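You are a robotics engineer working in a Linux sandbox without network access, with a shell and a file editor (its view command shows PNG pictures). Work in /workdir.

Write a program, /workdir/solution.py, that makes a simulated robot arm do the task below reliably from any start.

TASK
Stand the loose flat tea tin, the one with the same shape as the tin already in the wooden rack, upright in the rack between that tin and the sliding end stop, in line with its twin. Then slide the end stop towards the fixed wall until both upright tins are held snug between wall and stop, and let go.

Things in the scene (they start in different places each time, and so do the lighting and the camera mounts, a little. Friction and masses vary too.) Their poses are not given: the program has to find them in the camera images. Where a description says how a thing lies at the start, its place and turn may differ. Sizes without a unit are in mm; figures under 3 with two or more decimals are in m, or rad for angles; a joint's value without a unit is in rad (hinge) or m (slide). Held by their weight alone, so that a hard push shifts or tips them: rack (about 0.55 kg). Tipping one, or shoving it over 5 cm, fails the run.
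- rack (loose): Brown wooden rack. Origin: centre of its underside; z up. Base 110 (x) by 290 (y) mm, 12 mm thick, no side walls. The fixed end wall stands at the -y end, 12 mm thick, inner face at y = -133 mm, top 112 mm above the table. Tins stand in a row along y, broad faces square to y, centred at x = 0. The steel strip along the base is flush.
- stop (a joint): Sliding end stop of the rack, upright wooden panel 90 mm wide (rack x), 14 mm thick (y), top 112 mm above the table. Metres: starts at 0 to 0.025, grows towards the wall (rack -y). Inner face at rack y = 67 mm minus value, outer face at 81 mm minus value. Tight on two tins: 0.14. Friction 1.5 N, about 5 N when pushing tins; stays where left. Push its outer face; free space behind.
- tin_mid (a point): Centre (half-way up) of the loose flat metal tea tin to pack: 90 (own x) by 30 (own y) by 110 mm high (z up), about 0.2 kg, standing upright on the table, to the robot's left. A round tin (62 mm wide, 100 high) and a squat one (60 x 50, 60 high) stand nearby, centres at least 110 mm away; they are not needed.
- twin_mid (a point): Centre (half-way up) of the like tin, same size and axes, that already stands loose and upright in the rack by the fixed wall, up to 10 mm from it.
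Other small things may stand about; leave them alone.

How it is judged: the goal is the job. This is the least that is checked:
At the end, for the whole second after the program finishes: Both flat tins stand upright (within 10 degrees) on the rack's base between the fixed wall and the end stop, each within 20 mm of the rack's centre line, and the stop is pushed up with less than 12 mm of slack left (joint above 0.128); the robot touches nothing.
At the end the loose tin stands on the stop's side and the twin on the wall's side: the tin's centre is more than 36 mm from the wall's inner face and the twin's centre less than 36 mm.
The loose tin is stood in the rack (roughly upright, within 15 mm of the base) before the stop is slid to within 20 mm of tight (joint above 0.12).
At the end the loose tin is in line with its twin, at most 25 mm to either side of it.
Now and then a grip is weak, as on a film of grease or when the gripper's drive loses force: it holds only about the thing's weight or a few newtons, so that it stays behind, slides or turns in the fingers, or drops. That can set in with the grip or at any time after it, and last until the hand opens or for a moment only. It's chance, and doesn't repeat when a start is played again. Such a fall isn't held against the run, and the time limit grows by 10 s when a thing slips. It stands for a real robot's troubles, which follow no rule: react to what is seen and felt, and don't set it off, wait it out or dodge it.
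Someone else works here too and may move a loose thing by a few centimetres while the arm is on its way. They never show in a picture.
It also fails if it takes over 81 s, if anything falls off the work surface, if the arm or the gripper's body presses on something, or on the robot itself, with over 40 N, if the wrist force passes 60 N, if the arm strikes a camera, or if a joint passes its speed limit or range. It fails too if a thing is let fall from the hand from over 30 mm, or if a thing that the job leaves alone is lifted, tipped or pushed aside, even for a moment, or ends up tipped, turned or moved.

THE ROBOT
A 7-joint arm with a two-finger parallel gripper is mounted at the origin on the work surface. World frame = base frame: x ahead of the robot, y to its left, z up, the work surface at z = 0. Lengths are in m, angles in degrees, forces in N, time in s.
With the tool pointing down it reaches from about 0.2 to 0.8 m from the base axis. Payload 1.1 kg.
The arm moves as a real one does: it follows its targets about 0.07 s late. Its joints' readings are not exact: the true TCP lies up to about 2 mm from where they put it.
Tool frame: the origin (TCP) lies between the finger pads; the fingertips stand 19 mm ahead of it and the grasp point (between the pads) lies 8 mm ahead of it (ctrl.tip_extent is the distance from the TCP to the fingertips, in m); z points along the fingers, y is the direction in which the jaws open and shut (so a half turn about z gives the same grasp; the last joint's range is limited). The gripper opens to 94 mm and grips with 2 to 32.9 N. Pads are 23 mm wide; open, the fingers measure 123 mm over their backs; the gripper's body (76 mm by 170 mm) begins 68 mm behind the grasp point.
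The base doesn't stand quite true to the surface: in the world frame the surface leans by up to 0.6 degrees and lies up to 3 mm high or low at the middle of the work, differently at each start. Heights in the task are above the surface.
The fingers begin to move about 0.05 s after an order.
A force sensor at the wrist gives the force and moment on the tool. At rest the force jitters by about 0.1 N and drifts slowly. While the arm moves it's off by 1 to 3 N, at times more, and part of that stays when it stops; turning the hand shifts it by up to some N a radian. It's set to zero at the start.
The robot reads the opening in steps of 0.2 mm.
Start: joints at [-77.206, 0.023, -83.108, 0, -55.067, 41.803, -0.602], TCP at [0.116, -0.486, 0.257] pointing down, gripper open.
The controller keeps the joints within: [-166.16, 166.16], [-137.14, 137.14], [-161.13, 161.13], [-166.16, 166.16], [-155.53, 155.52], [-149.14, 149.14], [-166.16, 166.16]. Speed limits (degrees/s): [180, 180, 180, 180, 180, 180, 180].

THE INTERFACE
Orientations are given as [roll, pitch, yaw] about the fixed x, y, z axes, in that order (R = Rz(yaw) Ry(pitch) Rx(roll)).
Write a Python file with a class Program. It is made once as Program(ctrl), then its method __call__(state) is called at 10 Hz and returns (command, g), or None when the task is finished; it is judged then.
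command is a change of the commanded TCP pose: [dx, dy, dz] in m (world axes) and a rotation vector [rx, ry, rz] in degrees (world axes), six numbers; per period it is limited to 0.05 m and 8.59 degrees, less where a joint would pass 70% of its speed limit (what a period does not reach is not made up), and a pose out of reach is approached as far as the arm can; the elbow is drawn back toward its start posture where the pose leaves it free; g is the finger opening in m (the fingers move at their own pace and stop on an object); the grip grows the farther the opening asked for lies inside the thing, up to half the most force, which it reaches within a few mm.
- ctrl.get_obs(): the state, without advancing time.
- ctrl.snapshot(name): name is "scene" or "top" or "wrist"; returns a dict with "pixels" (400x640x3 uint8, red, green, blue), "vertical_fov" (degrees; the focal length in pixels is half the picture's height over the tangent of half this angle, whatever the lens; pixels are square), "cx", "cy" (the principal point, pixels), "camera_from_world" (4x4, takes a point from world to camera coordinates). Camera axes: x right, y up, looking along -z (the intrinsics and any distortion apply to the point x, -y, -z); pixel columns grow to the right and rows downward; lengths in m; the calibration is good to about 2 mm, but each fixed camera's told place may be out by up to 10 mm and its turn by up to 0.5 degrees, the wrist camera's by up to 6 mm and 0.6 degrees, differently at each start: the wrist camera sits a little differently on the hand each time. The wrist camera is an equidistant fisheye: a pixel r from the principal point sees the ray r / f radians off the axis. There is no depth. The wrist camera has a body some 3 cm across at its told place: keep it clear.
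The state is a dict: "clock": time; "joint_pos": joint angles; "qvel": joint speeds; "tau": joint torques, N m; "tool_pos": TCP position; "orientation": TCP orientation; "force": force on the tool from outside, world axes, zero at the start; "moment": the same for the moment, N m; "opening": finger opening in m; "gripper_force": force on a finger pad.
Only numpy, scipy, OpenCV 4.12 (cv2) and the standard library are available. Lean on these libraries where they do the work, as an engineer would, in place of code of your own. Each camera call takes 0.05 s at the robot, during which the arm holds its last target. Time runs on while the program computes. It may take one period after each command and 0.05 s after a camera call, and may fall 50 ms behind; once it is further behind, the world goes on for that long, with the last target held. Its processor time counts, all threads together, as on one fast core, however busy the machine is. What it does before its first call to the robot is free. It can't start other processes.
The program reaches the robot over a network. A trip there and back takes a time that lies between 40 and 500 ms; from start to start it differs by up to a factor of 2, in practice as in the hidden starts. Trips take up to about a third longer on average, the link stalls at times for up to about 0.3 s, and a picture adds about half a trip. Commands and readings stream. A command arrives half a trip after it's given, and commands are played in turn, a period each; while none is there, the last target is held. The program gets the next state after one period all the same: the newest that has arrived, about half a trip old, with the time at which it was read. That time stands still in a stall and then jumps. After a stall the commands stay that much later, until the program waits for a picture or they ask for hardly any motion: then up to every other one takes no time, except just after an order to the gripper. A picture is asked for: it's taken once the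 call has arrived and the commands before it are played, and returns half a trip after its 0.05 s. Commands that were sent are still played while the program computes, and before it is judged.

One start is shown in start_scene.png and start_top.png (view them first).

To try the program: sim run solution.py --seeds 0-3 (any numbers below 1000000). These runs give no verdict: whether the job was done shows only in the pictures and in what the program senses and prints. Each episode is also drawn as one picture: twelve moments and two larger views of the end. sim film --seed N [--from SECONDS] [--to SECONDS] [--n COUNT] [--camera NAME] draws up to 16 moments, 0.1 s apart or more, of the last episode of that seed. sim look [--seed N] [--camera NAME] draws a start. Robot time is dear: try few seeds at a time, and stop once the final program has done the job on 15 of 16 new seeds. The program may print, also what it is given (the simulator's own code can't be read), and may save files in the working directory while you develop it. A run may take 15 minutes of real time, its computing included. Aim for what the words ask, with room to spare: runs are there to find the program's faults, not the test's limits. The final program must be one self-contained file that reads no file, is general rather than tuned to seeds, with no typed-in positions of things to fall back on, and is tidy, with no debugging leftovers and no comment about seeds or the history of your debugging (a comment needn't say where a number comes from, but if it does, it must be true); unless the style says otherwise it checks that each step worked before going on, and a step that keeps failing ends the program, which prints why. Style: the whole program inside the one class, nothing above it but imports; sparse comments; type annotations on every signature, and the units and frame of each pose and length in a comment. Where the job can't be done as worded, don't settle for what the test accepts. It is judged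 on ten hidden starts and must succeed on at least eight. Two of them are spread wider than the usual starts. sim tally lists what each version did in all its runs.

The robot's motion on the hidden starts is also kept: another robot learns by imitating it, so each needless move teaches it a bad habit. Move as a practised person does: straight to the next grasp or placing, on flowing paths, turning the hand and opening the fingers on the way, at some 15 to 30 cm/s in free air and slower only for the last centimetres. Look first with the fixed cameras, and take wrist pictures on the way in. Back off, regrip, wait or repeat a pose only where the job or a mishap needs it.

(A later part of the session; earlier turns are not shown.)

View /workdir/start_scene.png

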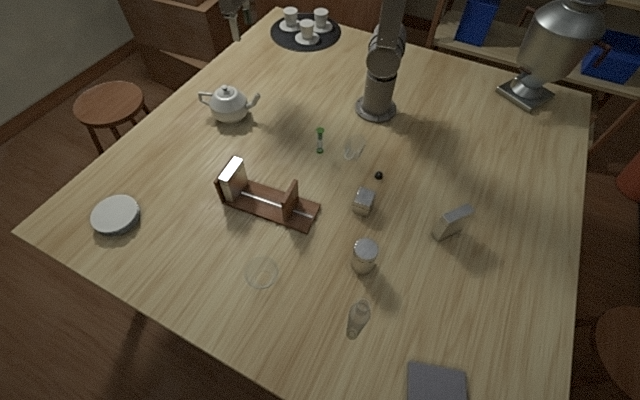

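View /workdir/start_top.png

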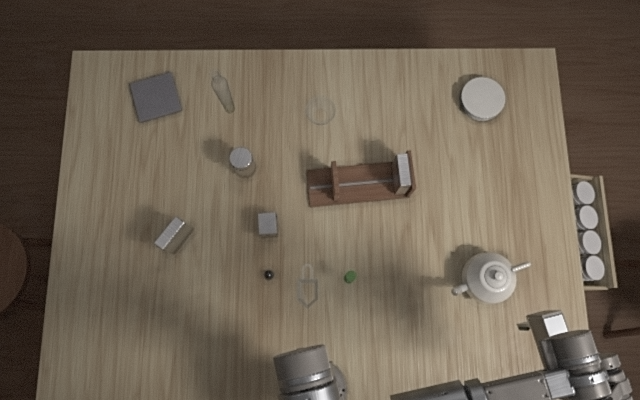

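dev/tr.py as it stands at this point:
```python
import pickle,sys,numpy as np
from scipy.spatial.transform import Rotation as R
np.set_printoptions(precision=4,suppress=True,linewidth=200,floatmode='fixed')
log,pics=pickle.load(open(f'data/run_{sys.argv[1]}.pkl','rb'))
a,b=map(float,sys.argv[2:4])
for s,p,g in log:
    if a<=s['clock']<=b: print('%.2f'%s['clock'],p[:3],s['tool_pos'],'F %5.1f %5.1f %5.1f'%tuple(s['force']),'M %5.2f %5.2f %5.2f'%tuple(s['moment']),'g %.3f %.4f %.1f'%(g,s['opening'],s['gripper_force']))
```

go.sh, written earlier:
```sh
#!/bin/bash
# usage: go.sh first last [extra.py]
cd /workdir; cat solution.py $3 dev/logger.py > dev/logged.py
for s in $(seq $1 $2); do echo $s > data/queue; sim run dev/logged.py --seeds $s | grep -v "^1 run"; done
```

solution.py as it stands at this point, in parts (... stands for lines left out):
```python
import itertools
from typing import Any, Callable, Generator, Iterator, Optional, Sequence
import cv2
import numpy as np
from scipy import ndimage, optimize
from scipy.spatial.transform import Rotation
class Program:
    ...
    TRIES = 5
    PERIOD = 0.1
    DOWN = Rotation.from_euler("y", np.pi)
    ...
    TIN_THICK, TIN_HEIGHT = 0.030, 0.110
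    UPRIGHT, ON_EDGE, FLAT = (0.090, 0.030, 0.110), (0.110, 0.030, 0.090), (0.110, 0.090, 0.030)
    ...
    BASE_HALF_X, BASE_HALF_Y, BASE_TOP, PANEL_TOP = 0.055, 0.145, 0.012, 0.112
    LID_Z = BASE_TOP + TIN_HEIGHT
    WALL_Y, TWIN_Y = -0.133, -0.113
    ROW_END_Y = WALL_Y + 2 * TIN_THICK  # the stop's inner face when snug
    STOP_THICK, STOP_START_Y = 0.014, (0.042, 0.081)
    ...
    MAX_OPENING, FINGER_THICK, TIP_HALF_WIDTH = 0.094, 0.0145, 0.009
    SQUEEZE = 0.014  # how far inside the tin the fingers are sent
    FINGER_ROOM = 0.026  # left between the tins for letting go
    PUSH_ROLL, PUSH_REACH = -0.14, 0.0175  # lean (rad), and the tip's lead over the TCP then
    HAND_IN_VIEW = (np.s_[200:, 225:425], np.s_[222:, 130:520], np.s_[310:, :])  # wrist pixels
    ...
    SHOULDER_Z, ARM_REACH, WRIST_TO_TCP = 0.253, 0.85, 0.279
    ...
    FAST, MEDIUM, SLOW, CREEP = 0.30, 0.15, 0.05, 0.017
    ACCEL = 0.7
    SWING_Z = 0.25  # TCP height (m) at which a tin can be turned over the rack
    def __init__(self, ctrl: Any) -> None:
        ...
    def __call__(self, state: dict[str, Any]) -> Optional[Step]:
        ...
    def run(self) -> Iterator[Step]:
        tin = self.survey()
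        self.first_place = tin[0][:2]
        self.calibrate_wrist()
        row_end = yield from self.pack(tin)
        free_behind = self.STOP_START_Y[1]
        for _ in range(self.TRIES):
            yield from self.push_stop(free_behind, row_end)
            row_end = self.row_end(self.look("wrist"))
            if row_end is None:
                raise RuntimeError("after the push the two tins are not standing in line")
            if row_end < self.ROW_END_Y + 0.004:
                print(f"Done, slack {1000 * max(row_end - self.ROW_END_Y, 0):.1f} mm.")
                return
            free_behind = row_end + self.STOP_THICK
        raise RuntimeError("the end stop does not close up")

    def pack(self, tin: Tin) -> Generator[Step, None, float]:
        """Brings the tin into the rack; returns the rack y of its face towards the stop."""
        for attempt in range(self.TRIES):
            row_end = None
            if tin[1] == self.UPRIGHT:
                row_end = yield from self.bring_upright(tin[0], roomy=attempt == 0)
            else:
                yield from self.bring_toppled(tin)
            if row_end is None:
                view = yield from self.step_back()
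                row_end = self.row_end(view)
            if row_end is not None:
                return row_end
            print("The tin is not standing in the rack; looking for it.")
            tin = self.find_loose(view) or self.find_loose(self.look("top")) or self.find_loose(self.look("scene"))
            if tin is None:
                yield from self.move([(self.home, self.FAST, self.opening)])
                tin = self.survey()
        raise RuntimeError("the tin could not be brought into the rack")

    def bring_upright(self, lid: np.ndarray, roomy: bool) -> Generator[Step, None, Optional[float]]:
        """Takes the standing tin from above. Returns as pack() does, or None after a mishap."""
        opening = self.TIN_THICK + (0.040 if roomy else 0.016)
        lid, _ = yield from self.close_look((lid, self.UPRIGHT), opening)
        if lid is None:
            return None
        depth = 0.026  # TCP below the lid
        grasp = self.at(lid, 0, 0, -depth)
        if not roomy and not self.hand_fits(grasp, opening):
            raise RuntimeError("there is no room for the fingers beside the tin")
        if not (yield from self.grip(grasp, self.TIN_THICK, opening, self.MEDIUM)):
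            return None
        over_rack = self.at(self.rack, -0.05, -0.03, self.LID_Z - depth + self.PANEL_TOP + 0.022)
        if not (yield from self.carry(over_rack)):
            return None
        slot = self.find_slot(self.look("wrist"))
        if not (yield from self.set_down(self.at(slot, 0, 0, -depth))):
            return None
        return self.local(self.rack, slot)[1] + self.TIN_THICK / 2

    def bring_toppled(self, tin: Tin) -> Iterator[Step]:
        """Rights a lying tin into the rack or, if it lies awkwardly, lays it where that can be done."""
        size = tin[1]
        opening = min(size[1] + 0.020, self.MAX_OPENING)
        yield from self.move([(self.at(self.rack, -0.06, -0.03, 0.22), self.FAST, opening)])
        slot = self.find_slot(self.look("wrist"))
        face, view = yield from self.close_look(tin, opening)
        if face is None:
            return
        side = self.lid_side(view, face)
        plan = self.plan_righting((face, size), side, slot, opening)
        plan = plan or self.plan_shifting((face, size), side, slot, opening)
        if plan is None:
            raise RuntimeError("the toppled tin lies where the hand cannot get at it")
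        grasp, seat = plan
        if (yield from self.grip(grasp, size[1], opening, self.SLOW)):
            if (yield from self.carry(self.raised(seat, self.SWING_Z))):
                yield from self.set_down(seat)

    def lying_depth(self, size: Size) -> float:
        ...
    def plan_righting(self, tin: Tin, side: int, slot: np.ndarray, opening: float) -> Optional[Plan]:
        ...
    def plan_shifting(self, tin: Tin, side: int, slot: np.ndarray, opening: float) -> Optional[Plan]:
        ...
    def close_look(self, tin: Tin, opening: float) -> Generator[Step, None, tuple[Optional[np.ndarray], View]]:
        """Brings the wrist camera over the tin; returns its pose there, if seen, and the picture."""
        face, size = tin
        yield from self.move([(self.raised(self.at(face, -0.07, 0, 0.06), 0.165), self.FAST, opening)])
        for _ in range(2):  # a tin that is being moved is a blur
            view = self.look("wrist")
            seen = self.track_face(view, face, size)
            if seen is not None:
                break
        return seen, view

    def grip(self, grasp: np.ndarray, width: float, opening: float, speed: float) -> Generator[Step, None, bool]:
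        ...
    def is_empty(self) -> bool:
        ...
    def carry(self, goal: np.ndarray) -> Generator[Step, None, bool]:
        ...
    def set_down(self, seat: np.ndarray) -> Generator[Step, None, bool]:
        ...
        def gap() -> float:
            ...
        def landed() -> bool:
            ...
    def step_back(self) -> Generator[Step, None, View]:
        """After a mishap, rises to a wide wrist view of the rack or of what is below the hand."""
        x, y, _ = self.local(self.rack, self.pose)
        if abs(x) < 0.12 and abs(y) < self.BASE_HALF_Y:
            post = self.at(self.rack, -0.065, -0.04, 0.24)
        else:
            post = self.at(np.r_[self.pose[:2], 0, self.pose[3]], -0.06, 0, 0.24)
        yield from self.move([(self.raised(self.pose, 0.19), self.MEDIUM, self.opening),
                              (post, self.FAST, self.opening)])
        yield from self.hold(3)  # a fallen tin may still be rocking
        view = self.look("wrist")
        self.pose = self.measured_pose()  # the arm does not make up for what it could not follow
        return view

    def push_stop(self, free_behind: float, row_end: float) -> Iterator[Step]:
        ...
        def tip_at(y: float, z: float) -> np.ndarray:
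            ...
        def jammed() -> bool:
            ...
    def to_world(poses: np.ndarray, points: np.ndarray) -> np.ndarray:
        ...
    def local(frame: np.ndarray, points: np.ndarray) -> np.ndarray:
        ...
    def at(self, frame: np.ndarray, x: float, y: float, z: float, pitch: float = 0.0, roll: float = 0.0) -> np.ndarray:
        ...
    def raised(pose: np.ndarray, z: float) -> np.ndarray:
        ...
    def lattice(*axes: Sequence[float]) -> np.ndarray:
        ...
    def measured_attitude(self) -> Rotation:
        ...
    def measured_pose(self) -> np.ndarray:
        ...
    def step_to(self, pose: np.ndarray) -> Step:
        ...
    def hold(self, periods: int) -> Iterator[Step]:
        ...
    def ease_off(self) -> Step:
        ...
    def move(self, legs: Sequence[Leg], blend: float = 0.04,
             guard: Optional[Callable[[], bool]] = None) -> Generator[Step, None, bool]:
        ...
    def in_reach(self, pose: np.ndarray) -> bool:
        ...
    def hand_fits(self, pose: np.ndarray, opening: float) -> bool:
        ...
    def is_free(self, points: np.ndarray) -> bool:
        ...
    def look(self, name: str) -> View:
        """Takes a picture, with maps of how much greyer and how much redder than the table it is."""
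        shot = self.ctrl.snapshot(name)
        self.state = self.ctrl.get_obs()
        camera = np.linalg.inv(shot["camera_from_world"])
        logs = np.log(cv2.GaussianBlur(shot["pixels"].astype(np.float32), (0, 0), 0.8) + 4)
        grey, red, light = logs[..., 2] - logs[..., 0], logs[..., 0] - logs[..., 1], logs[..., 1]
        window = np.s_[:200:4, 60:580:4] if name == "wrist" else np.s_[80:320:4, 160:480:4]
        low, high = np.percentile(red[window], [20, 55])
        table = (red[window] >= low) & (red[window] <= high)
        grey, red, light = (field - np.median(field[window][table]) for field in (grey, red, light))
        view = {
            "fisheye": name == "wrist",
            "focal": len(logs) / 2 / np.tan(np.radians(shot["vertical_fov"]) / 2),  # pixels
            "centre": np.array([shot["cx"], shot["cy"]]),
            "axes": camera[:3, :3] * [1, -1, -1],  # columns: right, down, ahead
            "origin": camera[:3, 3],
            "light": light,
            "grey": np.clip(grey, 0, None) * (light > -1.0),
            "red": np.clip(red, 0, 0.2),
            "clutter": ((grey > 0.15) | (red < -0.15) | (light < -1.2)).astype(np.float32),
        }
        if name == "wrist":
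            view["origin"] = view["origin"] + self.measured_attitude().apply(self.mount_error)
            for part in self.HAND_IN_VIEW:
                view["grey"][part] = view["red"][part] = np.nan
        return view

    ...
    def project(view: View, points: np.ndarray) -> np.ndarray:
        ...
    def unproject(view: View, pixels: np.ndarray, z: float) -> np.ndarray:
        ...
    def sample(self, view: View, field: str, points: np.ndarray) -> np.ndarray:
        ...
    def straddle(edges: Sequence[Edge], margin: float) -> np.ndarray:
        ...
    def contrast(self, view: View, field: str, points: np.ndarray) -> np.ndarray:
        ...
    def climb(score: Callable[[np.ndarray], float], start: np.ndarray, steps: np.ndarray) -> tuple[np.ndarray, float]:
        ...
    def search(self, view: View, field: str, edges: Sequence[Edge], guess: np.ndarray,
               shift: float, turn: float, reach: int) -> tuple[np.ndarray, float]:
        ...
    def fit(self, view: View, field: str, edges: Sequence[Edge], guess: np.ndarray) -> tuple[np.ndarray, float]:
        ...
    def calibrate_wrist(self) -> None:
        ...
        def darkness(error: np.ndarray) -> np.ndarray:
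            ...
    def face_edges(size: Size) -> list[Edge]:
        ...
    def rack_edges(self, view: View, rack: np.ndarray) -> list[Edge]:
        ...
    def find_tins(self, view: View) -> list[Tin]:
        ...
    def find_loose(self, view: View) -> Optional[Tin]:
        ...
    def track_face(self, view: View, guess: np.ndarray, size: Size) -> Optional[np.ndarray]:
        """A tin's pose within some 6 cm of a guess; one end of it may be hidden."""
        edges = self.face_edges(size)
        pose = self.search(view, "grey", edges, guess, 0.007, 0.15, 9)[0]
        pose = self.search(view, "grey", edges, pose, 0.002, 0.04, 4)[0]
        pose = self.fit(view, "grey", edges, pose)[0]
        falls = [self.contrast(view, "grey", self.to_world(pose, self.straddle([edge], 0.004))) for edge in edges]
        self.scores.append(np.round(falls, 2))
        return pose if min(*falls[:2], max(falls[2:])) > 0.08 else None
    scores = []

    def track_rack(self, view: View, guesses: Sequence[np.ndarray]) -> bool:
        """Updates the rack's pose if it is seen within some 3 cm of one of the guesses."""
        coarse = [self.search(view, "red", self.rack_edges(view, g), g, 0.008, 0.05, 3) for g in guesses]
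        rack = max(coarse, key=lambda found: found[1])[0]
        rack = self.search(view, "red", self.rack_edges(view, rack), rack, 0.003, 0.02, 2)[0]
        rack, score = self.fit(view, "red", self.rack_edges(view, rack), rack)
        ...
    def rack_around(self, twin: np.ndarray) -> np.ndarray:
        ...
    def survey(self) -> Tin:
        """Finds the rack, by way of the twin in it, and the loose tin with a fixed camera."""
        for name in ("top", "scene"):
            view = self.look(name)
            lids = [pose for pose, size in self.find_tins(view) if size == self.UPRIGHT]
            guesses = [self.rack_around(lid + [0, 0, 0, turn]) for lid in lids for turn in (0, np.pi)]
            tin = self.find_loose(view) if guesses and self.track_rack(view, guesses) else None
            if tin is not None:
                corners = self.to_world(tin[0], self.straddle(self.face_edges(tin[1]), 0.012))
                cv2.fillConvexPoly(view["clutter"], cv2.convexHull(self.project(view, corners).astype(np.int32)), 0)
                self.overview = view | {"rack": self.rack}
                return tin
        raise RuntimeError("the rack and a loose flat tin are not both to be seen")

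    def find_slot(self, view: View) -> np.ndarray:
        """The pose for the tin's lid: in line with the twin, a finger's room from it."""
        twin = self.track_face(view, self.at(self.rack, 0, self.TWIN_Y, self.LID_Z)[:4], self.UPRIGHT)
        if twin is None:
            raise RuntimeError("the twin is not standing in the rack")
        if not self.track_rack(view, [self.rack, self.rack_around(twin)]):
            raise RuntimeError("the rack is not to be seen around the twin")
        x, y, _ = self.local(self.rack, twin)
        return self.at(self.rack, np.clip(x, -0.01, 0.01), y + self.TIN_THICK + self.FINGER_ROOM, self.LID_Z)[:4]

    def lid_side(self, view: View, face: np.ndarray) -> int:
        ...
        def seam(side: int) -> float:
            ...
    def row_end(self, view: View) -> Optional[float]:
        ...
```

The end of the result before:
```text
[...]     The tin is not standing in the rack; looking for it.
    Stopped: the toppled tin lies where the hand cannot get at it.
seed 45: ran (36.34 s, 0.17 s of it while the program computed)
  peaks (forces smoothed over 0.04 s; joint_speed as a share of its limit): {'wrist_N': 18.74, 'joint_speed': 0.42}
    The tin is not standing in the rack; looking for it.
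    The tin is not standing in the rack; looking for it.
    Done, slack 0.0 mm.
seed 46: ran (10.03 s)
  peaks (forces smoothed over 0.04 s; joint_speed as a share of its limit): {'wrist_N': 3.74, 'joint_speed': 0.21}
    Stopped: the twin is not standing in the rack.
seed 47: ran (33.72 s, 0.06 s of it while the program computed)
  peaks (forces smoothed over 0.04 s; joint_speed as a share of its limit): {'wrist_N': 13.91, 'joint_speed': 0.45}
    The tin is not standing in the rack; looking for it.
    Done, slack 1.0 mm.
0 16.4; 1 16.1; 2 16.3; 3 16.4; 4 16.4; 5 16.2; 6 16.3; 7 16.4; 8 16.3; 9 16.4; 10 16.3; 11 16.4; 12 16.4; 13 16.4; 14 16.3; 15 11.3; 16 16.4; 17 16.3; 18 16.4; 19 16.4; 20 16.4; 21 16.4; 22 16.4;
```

```bash
cd /workdir; python3 - <<'E'
import pickle,cv2,numpy as np
ims=[]
for k in (35,44,46):
    log,pics=pickle.load(open(f'/workdir/data/run_{k}.pkl','rb'))
    print([p[0] for p in pics],pics[-1][3],pics[-1][2]['opening'])
    ims+=[np.hstack([pics[-2][1]['pixels'],pics[-1][1]['pixels']])]
cv2.imwrite('/workdir/pics/z.png',np.vstack(ims)[:,:,::-1])
E
python3 dev/tr.py 46 7 10 | cut -c1-130
```

View /workdir/pics/z.png

```text
['top', 'wrist', 'wrist', 'wrist', 'wrist', 'wrist'] [ 0.48032717 -0.17083345  0.165      -1.26008709  0.          0.        ] 0.09405
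['top', 'wrist', 'wrist', 'wrist', 'wrist', 'wrist'] [0.33561809 0.11775893 0.165      0.5472336  0.         0.        ] 0.09405
['top', 'wrist', 'wrist', 'wrist'] [ 0.46734075 -0.23768261  0.23        0.06740725  0.          0.        ] 0.016038
7.00 [ 0.5875 -0.0460  0.2300] [0.6557 0.0574 0.2326] F  -0.1  -0.5  -1.9 M -0.01  0.03 -0.00 g 0.016 0.0299 16.4
7.09 [ 0.5721 -0.0706  0.2300] [0.6532 0.0562 0.2302] F   0.9   1.3  -2.3 M  0.15 -0.08  0.02 g 0.016 0.0299 16.4
7.20 [ 0.5567 -0.0952  0.2300] [0.6426 0.0425 0.2288] F   0.3  -0.1  -2.4 M  0.05 -0.02  0.00 g 0.016 0.0299 16.4
7.30 [ 0.5412 -0.1198  0.2300] [0.6302 0.0226 0.2298] F  -0.6  -0.5  -0.8 M  0.03 -0.03 -0.00 g 0.016 0.0299 16.4
7.39 [ 0.5258 -0.1444  0.2300] [0.6163 0.0006 0.2303] F  -0.3  -0.1  -1.9 M -0.01  0.00 -0.00 g 0.016 0.0299 16.4
7.50 [ 0.5104 -0.1690  0.2300] [ 0.5994 -0.0262  0.2308] F  -0.9   0.5  -1.1 M -0.03  0.02  0.00 g 0.016 0.0299 16.4
7.58 [ 0.4953 -0.1932  0.2300] [ 0.5865 -0.0468  0.2309] F  -0.2  -0.3  -4.8 M -0.02  0.01  0.01 g 0.016 0.0299 16.4
7.70 [ 0.4830 -0.2126  0.2300] [ 0.5685 -0.0755  0.2309] F  -1.6  -1.4  -2.1 M -0.01  0.01  0.01 g 0.016 0.0299 16.4
7.80 [ 0.4743 -0.2265  0.2300] [ 0.5531 -0.1001  0.2310] F  -0.9  -0.6  -1.4 M -0.01  0.01  0.00 g 0.016 0.0299 16.4
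7.88 [ 0.4691 -0.2349  0.2300] [ 0.5403 -0.1206  0.2311] F   0.1   0.1   1.7 M  0.00  0.02  0.01 g 0.016 0.0303 0.0
8.00 [ 0.4673 -0.2377  0.2300] [ 0.5230 -0.1493  0.2320] F   0.4   2.6   1.5 M  0.26 -0.15 -0.02 g 0.016 0.0315 0.3
8.10 [ 0.4673 -0.2377  0.2300] [ 0.5078 -0.1739  0.2321] F   0.1   0.0  -3.5 M  0.05 -0.07  0.01 g 0.016 0.0315 1.1
```

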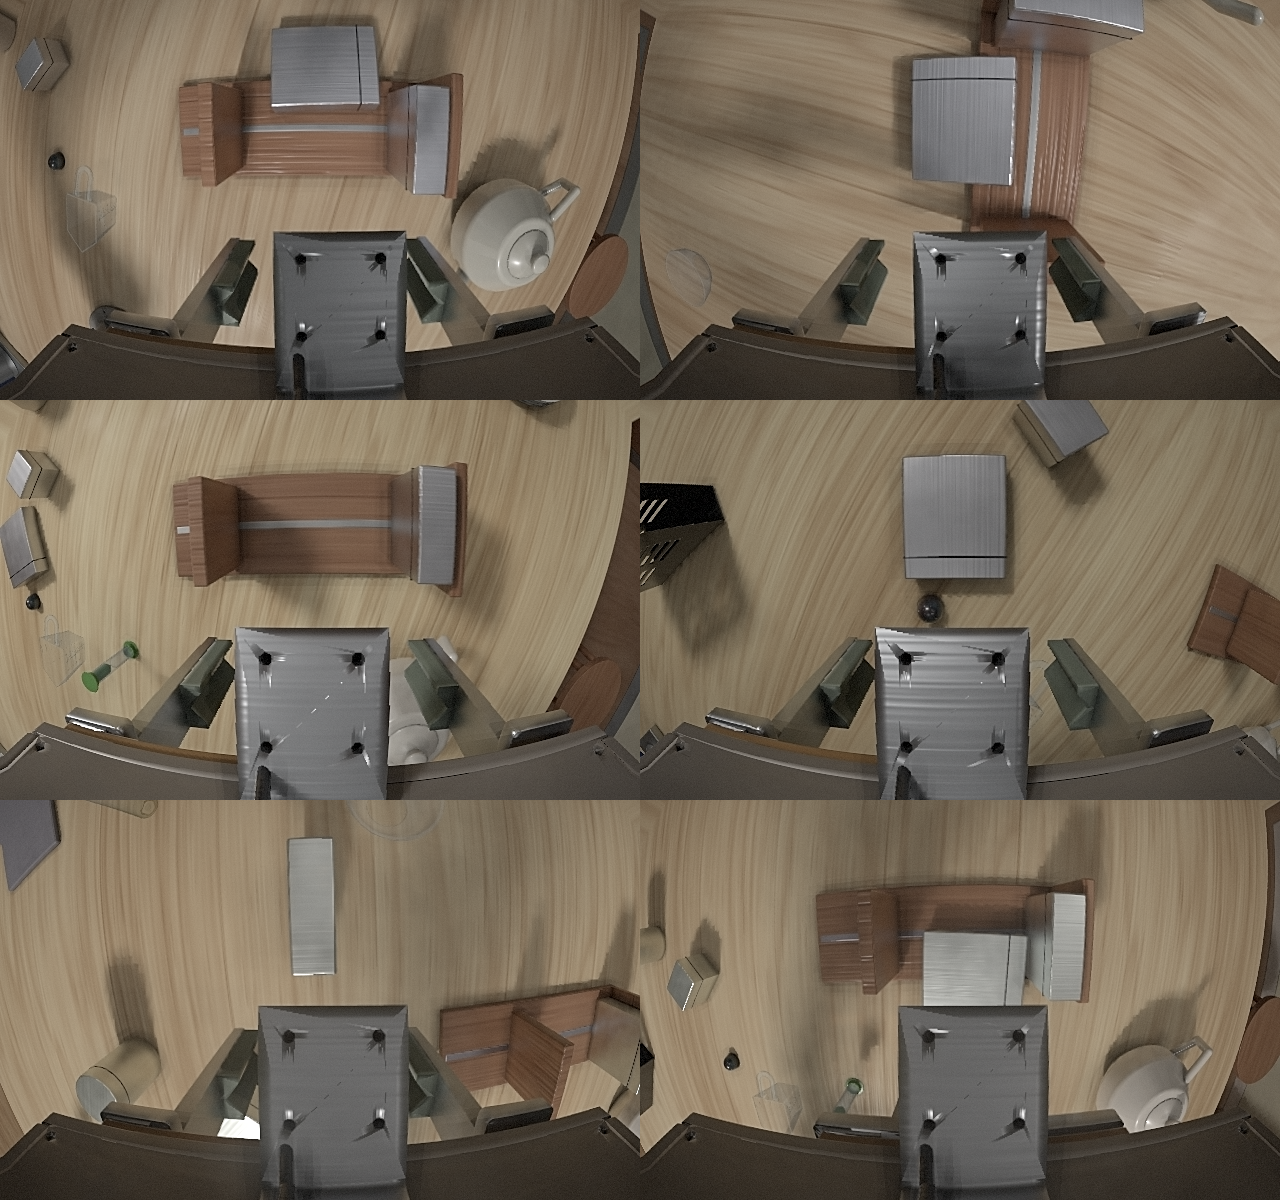

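```bash
cd /workdir; python3 - <<'E'
import re
s=open('solution.py').read()
def rep(a,b):
    global s
    assert s.count(a)==1,(a,s.count(a)); s=s.replace(a,b)
rep('''        slot = self.find_slot(self.look("wrist"))
        if not (yield''','''        view = self.look("wrist")
        if self.is_empty():
            return None
        slot = self.find_slot(view)
        if not (yield''')
rep('''        slot = self.find_slot(self.look("wrist"))
''','''        if not self.track_rack(self.look("wrist"), [self.rack]):
            raise RuntimeError("the rack is no longer where it was")
        slot = self.slot_beside(0.0, self.TWIN_Y + 0.005)
''')
rep('''        return self.at(self.rack, np.clip(x, -0.01, 0.01), y + self.TIN_THICK + self.FINGER_ROOM, self.LID_Z)[:4]
''','''        return self.slot_beside(np.clip(x, -0.01, 0.01), y)

    def slot_beside(self, x: float, y: float) -> np.ndarray:
        """The pose for the tin's lid, a finger's room from a twin at rack (x, y)."""
        return self.at(self.rack, x, y + self.TIN_THICK + self.FINGER_ROOM, self.LID_Z)[:4]
''')
rep('''"""The pose for the tin's lid: in line with the twin, a finger's room from it."""''','''"""Updates the rack's pose and returns the pose for the tin's lid, in line with the twin."""''')
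rep("for attempt in range(self.TRIES)","for _ in range(self.TRIES)")
rep("tin[0], roomy=attempt == 0)","tin[0])")
rep("lid: np.ndarray, roomy: bool)","lid: np.ndarray)")
rep("        opening = self.TIN_THICK + (0.040","        roomy = np.linalg.norm(lid[:2] - self.first_place) < 0.04  # it starts clear of other things\n        opening = self.TIN_THICK + (0.040")
rep('''                corners = self.to_world(tin[0], self.straddle(self.face_edges(tin[1]), 0.012))
                cv2.fillConvexPoly(view["clutter"], cv2.convexHull(self.project(view, corners).astype(np.int32)), 0)
''','''                a, b = np.array(tin[1][:2]) / 2 + 0.01
                corners = self.project(view, self.to_world(tin[0], self.lattice([-a, a], [-b, b], [0, -tin[1][2]])))
                cv2.fillConvexPoly(view["clutter"], cv2.convexHull(corners.astype(np.int32)), 0)  # not in its own way
''')
rep("(grey > 0.15) | (red","(grey > 0.2) | (red")
s=re.sub(r" *self\.scores\.append.*\n","",s).replace("    scores = []\n","")
open('solution.py','w').write(s)
E
cat > dev/slide.py <<'E'

_B0 = Program
class Program(_B0):
    """dev only: holds the tin 28 mm lower than the program believes"""
    _first=True
    def grip(self, grasp, *a):
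        if self._first: grasp=grasp+[0.012,0,.028,0,0,0]
        self._first=False
        return (yield from super().grip(grasp,*a))
E
dev/go.sh 48 50 dev/slide.py | grep -v -E "drawn|printed"; for p in "46 18" "51 2"; do set -- $p; echo $2 > data/when; dev/go.sh $1 $1 dev/drop.py | grep -v -E "drawn|printed"; done; sed -n 1,300p solution.py
```

```text
seed 48: ran (18.82 s, 0.07 s of it while the program computed)
  peaks (forces smoothed over 0.04 s; joint_speed as a share of its limit): {'wrist_N': 29.38, 'joint_speed': 0.27}; upsets: ['tin was moved 16 mm at 3.6 s']
    Done, slack 0.5 mm.
seed 49: ran (18.59 s, 0.06 s of it while the program computed)
  peaks (forces smoothed over 0.04 s; joint_speed as a share of its limit): {'wrist_N': 32.86, 'joint_speed': 0.26}; upsets: ['tin was moved 26 mm at 3.8 s']
    Done, slack 0.0 mm.
seed 50: ran (17.87 s, 0.28 s of it while the program computed)
  peaks (forces smoothed over 0.04 s; joint_speed as a share of its limit): {'wrist_N': 33.21, 'joint_speed': 0.38}
    Done, slack 0.0 mm.
seed 46: ran (45.88 s, 0.16 s of it while the program computed)
  peaks (forces smoothed over 0.04 s; joint_speed as a share of its limit): {'wrist_N': 22.52, 'joint_speed': 0.55}
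    The tin is not standing in the rack; looking for it.
    The tin is not standing in the rack; looking for it.
    Done, slack 0.0 mm.
seed 51: ran (21.56 s, 0.05 s of it while the program computed)
  peaks (forces smoothed over 0.04 s; joint_speed as a share of its limit): {'wrist_N': 12.68, 'joint_speed': 0.33}
    The tin is not standing in the rack; looking for it.
    Done, slack 0.0 mm.
import itertools
from typing import Any, Callable, Generator, Iterator, Optional, Sequence

import cv2
import numpy as np
from scipy import ndimage, optimize
from scipy.spatial.transform import Rotation


class Program:
    """Stands the loose flat tin in the rack beside its twin and slides the end stop up."""

    # Units are m, rad, s and N, in the world frame unless noted.
    # A thing's pose is (x, y, z, yaw): the rack's origin, or the middle of a tin's upper face
    # with x along that face's long side.
    # A hand pose is (x, y, z, yaw, pitch, roll) of the TCP. With zero angles the hand points
    # down, its jaws move along y and its camera is on the +x side.
    Step = tuple[np.ndarray, float]  # command, opening
    Leg = tuple[np.ndarray, float, float]  # hand pose, speed, opening
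    Size = tuple[float, float, float]  # upper face's long side, its short side, height
    Tin = tuple[np.ndarray, Size]  # pose, posture
    Plan = tuple[np.ndarray, np.ndarray]  # hand poses for gripping and for letting go
    Edge = tuple[tuple, tuple, tuple, int]  # start, end, outward normal, number of samples
    View = dict[str, Any]

    TRIES = 5
    PERIOD = 0.1
    DOWN = Rotation.from_euler("y", np.pi)

    # Tin (m)
    TIN_THICK, TIN_HEIGHT = 0.030, 0.110
    UPRIGHT, ON_EDGE, FLAT = (0.090, 0.030, 0.110), (0.110, 0.030, 0.090), (0.110, 0.090, 0.030)

    # Rack (m, rack frame)
    BASE_HALF_X, BASE_HALF_Y, BASE_TOP, PANEL_TOP = 0.055, 0.145, 0.012, 0.112
    LID_Z = BASE_TOP + TIN_HEIGHT
    WALL_Y, TWIN_Y = -0.133, -0.113
    ROW_END_Y = WALL_Y + 2 * TIN_THICK  # the stop's inner face when snug
    STOP_THICK, STOP_START_Y = 0.014, (0.042, 0.081)

    # Hand (m, tool frame)
    MAX_OPENING, FINGER_THICK, TIP_HALF_WIDTH = 0.094, 0.0145, 0.009
    SQUEEZE = 0.014  # how far inside the tin the fingers are sent
    FINGER_ROOM = 0.026  # left between the tins for letting go
    PUSH_ROLL, PUSH_REACH = -0.14, 0.0175  # lean (rad), and the tip's lead over the TCP then
    HAND_IN_VIEW = (np.s_[200:, 225:425], np.s_[222:, 130:520], np.s_[310:, :])  # wrist pixels

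    # Arm (m)
    SHOULDER_Z, ARM_REACH, WRIST_TO_TCP = 0.253, 0.85, 0.279

    # Motion (m/s, m/s^2)
    FAST, MEDIUM, SLOW, CREEP = 0.30, 0.15, 0.05, 0.017
    ACCEL = 0.7
    SWING_Z = 0.25  # TCP height (m) at which a tin can be turned over the rack

    def __init__(self, ctrl: Any) -> None:
        cv2.setNumThreads(1)
        self.ctrl = ctrl
        self.state = ctrl.get_obs()
        self.home = self.measured_pose()  # hand pose at the start
        self.pose = self.home  # commanded hand pose
        self.opening = self.MAX_OPENING  # commanded, m
        self.mount_error = np.zeros(3)  # true minus told wrist camera place, m, tool frame
        self.rack = np.zeros(4)  # pose, set by survey()
        self.overview: Program.View = {}  # the fixed camera's picture, set by survey()
        self.first_place = np.zeros(2)  # (x, y) where the loose tin was first seen
        self.script = self.run()

    def __call__(self, state: dict[str, Any]) -> Optional[Step]:
        self.state = state
        try:
            return next(self.script, None)
        except RuntimeError as reason:
            print(f"Stopped: {reason}.")
            return None

    # ---- The job ----

    def run(self) -> Iterator[Step]:
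        tin = self.survey()
        self.first_place = tin[0][:2]
        self.calibrate_wrist()
        row_end = yield from self.pack(tin)
        free_behind = self.STOP_START_Y[1]
        for _ in range(self.TRIES):
            yield from self.push_stop(free_behind, row_end)
            row_end = self.row_end(self.look("wrist"))
            if row_end is None:
                raise RuntimeError("after the push the two tins are not standing in line")
            if row_end < self.ROW_END_Y + 0.004:
                print(f"Done, slack {1000 * max(row_end - self.ROW_END_Y, 0):.1f} mm.")
                return
            free_behind = row_end + self.STOP_THICK
        raise RuntimeError("the end stop does not close up")

    def pack(self, tin: Tin) -> Generator[Step, None, float]:
        """Brings the tin into the rack; returns the rack y of its face towards the stop."""
        for _ in range(self.TRIES):
            row_end = None
            if tin[1] == self.UPRIGHT:
                row_end = yield from self.bring_upright(tin[0])
            else:
                yield from self.bring_toppled(tin)
            if row_end is None:
                view = yield from self.step_back()
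                row_end = self.row_end(view)
            if row_end is not None:
                return row_end
            print("The tin is not standing in the rack; looking for it.")
            tin = self.find_loose(view) or self.find_loose(self.look("top")) or self.find_loose(self.look("scene"))
            if tin is None:
                yield from self.move([(self.home, self.FAST, self.opening)])
                tin = self.survey()
        raise RuntimeError("the tin could not be brought into the rack")

    def bring_upright(self, lid: np.ndarray) -> Generator[Step, None, Optional[float]]:
        """Takes the standing tin from above. Returns as pack() does, or None after a mishap."""
        roomy = np.linalg.norm(lid[:2] - self.first_place) < 0.04  # it starts clear of other things
        opening = self.TIN_THICK + (0.040 if roomy else 0.016)
        lid, _ = yield from self.close_look((lid, self.UPRIGHT), opening)
        if lid is None:
            return None
        depth = 0.026  # TCP below the lid
        grasp = self.at(lid, 0, 0, -depth)
        if not roomy and not self.hand_fits(grasp, opening):
            raise RuntimeError("there is no room for the fingers beside the tin")
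        if not (yield from self.grip(grasp, self.TIN_THICK, opening, self.MEDIUM)):
            return None
        over_rack = self.at(self.rack, -0.05, -0.03, self.LID_Z - depth + self.PANEL_TOP + 0.022)
        if not (yield from self.carry(over_rack)):
            return None
        view = self.look("wrist")
        if self.is_empty():
            return None
        slot = self.find_slot(view)
        if not (yield from self.set_down(self.at(slot, 0, 0, -depth))):
            return None
        return self.local(self.rack, slot)[1] + self.TIN_THICK / 2

    def bring_toppled(self, tin: Tin) -> Iterator[Step]:
        """Rights a lying tin into the rack or, if it lies awkwardly, lays it where that can be done."""
        size = tin[1]
        opening = min(size[1] + 0.020, self.MAX_OPENING)
        yield from self.move([(self.at(self.rack, -0.06, -0.03, 0.22), self.FAST, opening)])
        if not self.track_rack(self.look("wrist"), [self.rack]):
            raise RuntimeError("the rack is no longer where it was")
        slot = self.slot_beside(0.0, self.TWIN_Y + 0.005)
        face, view = yield from self.close_look(tin, opening)
        if face is None:
            return
        side = self.lid_side(view, face)
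        plan = self.plan_righting((face, size), side, slot, opening)
        plan = plan or self.plan_shifting((face, size), side, slot, opening)
        if plan is None:
            raise RuntimeError("the toppled tin lies where the hand cannot get at it")
        grasp, seat = plan
        if (yield from self.grip(grasp, size[1], opening, self.SLOW)):
            if (yield from self.carry(self.raised(seat, self.SWING_Z))):
                yield from self.set_down(seat)

    def lying_depth(self, size: Size) -> float:
        """How far the TCP goes below a lying tin's upper face, keeping the tips off the table."""
        return min(0.020, size[2] - 0.028)

    def plan_righting(self, tin: Tin, side: int, slot: np.ndarray, opening: float) -> Optional[Plan]:
        """Takes the tin near its lid with the hand leaning, and stands it by leaning the other way."""
        face, size = tin
        from_lid, depth = 0.020, self.lying_depth(size)
        # Gripped across its width, the tin goes in with the hand leaning towards the stop.
        frame = slot - [0, 0, 0, side * np.pi / 2 * (size == self.FLAT)]
        for lean in np.radians([45, 30, 60]):
            grasp = self.at(face, side * (self.TIN_HEIGHT / 2 - from_lid), 0, -depth, pitch=side * lean)
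            seat = self.at(frame, side * (depth - size[2] / 2), 0, -from_lid, pitch=side * (lean - np.pi / 2))
            if (self.in_reach(grasp) and self.in_reach(self.raised(seat, self.SWING_Z))
                    and self.hand_fits(grasp, opening) and self.hand_fits(seat, 0.0)):
                return grasp, seat
        return None

    def plan_shifting(self, tin: Tin, side: int, slot: np.ndarray, opening: float) -> Optional[Plan]:
        """Takes the lying tin from above to a free place near where it first stood."""
        face, size = tin
        depth = self.lying_depth(size)
        grasp = self.at(face, 0, 0, -depth)
        if not self.hand_fits(grasp, opening):
            return None
        room = self.lattice(np.linspace(-0.08, 0.08, 9), np.linspace(-0.08, 0.08, 9), [-size[2]])
        shifts = np.linspace(-0.12, 0.12, 7)
        for dx, dy, yaw in sorted(self.lattice(shifts, shifts, [0, -0.8, 0.8, -1.5, 1.5]), key=lambda c: np.hypot(*c[:2])):
            place = np.r_[self.first_place + [dx, dy], size[2], yaw]
            if self.is_free(self.to_world(place, room)) and self.plan_righting((place, size), side, slot, opening + 0.02):
                return grasp, self.at(place, 0, 0, -depth)
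        return None

    def close_look(self, tin: Tin, opening: float) -> Generator[Step, None, tuple[Optional[np.ndarray], View]]:
        """Brings the wrist camera over the tin; returns its pose there, if seen, and the picture."""
        face, size = tin
        yield from self.move([(self.raised(self.at(face, -0.07, 0, 0.06), 0.165), self.FAST, opening)])
        for _ in range(2):  # a tin that is being moved is a blur
            view = self.look("wrist")
            seen = self.track_face(view, face, size)
            if seen is not None:
                break
        return seen, view

    def grip(self, grasp: np.ndarray, width: float, opening: float, speed: float) -> Generator[Step, None, bool]:
        """Comes down on a hand pose and closes the fingers; True if they hold `width` m firmly."""
        clear_z = 0.135 if grasp[4] else grasp[2] + 0.05
        legs = [(self.raised(grasp, clear_z), self.FAST, opening),
                (grasp + [0, 0, 0.04, 0, 0, 0], self.MEDIUM, opening),
                (grasp, speed, opening)]
        level = self.state["force"][2]
        if not (yield from self.move(legs, guard=lambda: self.state["force"][2] - level > 8)):
            yield self.ease_off()
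            return False
        self.opening = width - self.SQUEEZE
        for _ in range(15):
            yield from self.hold(1)
            if self.state["gripper_force"] > 10 and abs(self.state["opening"] - width) < 0.003:
                return True
        self.opening = opening
        yield from self.hold(2)
        return False

    def is_empty(self) -> bool:
        return self.state["opening"] < self.opening + self.SQUEEZE - 0.005

    def carry(self, goal: np.ndarray) -> Generator[Step, None, bool]:
        """Lifts the tin and takes it to a hand pose at that pose's height; False if it is lost."""
        lifted = np.r_[self.pose[:2], goal[2], self.pose[3], 0, 0]
        legs = [(lifted, self.FAST, self.opening), (goal, self.FAST, self.opening)]
        return (yield from self.move(legs, guard=self.is_empty))

    def set_down(self, seat: np.ndarray) -> Generator[Step, None, bool]:
        """Lowers the tin until it is felt to stand and lets go; True if that was at hand pose `seat`."""
        level = self.state["force"][2]

        def gap() -> float:
            return self.state["tool_pos"][2] - seat[2]

        def landed() -> bool:
            return self.state["force"][2] - level > (4 if gap() < 0.012 else 10)

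        legs = [(self.raised(seat, self.pose[2] - 0.015), self.FAST, self.opening),
                (seat + [0, 0, 0.007, 0, 0, 0], self.MEDIUM, self.opening),
                (seat - [0, 0, 0.010, 0, 0, 0], self.CREEP, self.opening)]
        if (yield from self.move(legs, guard=lambda: landed() or self.is_empty())):
            yield from self.hold(3)
        as_planned = landed() and gap() < 0.012 and not self.is_empty()
        if gap() > 0.06 and not self.is_empty():
            yield self.ease_off()
            raise RuntimeError("something is in the way where the tin should stand")
        self.opening = min(self.opening + self.SQUEEZE + 0.008, self.MAX_OPENING)
        yield self.ease_off()
        yield from self.hold(1)
        return as_planned

    def step_back(self) -> Generator[Step, None, View]:
        """After a mishap, rises to a wide wrist view of the rack or of what is below the hand."""
        x, y, _ = self.local(self.rack, self.pose)
        if abs(x) < 0.12 and abs(y) < self.BASE_HALF_Y:
            post = self.at(self.rack, -0.065, -0.04, 0.24)
        else:
            post = self.at(np.r_[self.pose[:2], 0, self.pose[3]], -0.06, 0, 0.24)
        yield from self.move([(self.raised(self.pose, 0.19), self.MEDIUM, self.opening),
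                              (post, self.FAST, self.opening)])
        yield from self.hold(3)  # a fallen tin may still be rocking
        view = self.look("wrist")
        self.pose = self.measured_pose()  # the arm does not make up for what it could not follow
        return view

    def push_stop(self, free_behind: float, row_end: float) -> Iterator[Step]:
        """Slides the stop up with the shut fingers and withdraws to where the result is seen.

        `free_behind` and `row_end` are the rack y that the stop and the tins reach at most.
        The hand leans so that its tip pushes low, and sinks as it goes so that finger
        friction presses the light rack onto the table instead of lifting it into a slide.
        """
        def tip_at(y: float, z: float) -> np.ndarray:
            return self.at(self.rack, 0, y + self.PUSH_REACH, z, roll=self.PUSH_ROLL)

        def jammed() -> bool:
            return self.state["opening"] < 0.01 and np.linalg.norm(self.state["force"]) > 15

        start, snug = free_behind + 0.015, self.ROW_END_Y + self.STOP_THICK
        legs = [(self.raised(self.pose, 0.17), self.FAST, self.opening),
                (tip_at(start, 0.17), self.FAST, 0.0),
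                (tip_at(start, 0.11), self.FAST, 0.0),
                (tip_at(row_end + self.STOP_THICK + 0.005, 0.096), self.MEDIUM, 0.0),
                (tip_at(snug + 0.004, 0.087), self.SLOW, 0.0),
                (tip_at(snug - 0.003, 0.085), self.CREEP, 0.0)]
        yield from self.move(legs, blend=0.025, guard=jammed)
        yield from self.hold(1)
        y = self.local(self.rack, self.pose)[1] - self.PUSH_REACH
        yield from self.move([(tip_at(y + 0.02, self.pose[2] + 0.01), self.MEDIUM, 0.0),
                              (self.at(self.rack, -0.065, self.ROW_END_Y + 0.02, 0.20), self.FAST, 0.0)])

    # ---- Frames ----

    @staticmethod
    def to_world(poses: np.ndarray, points: np.ndarray) -> np.ndarray:
```

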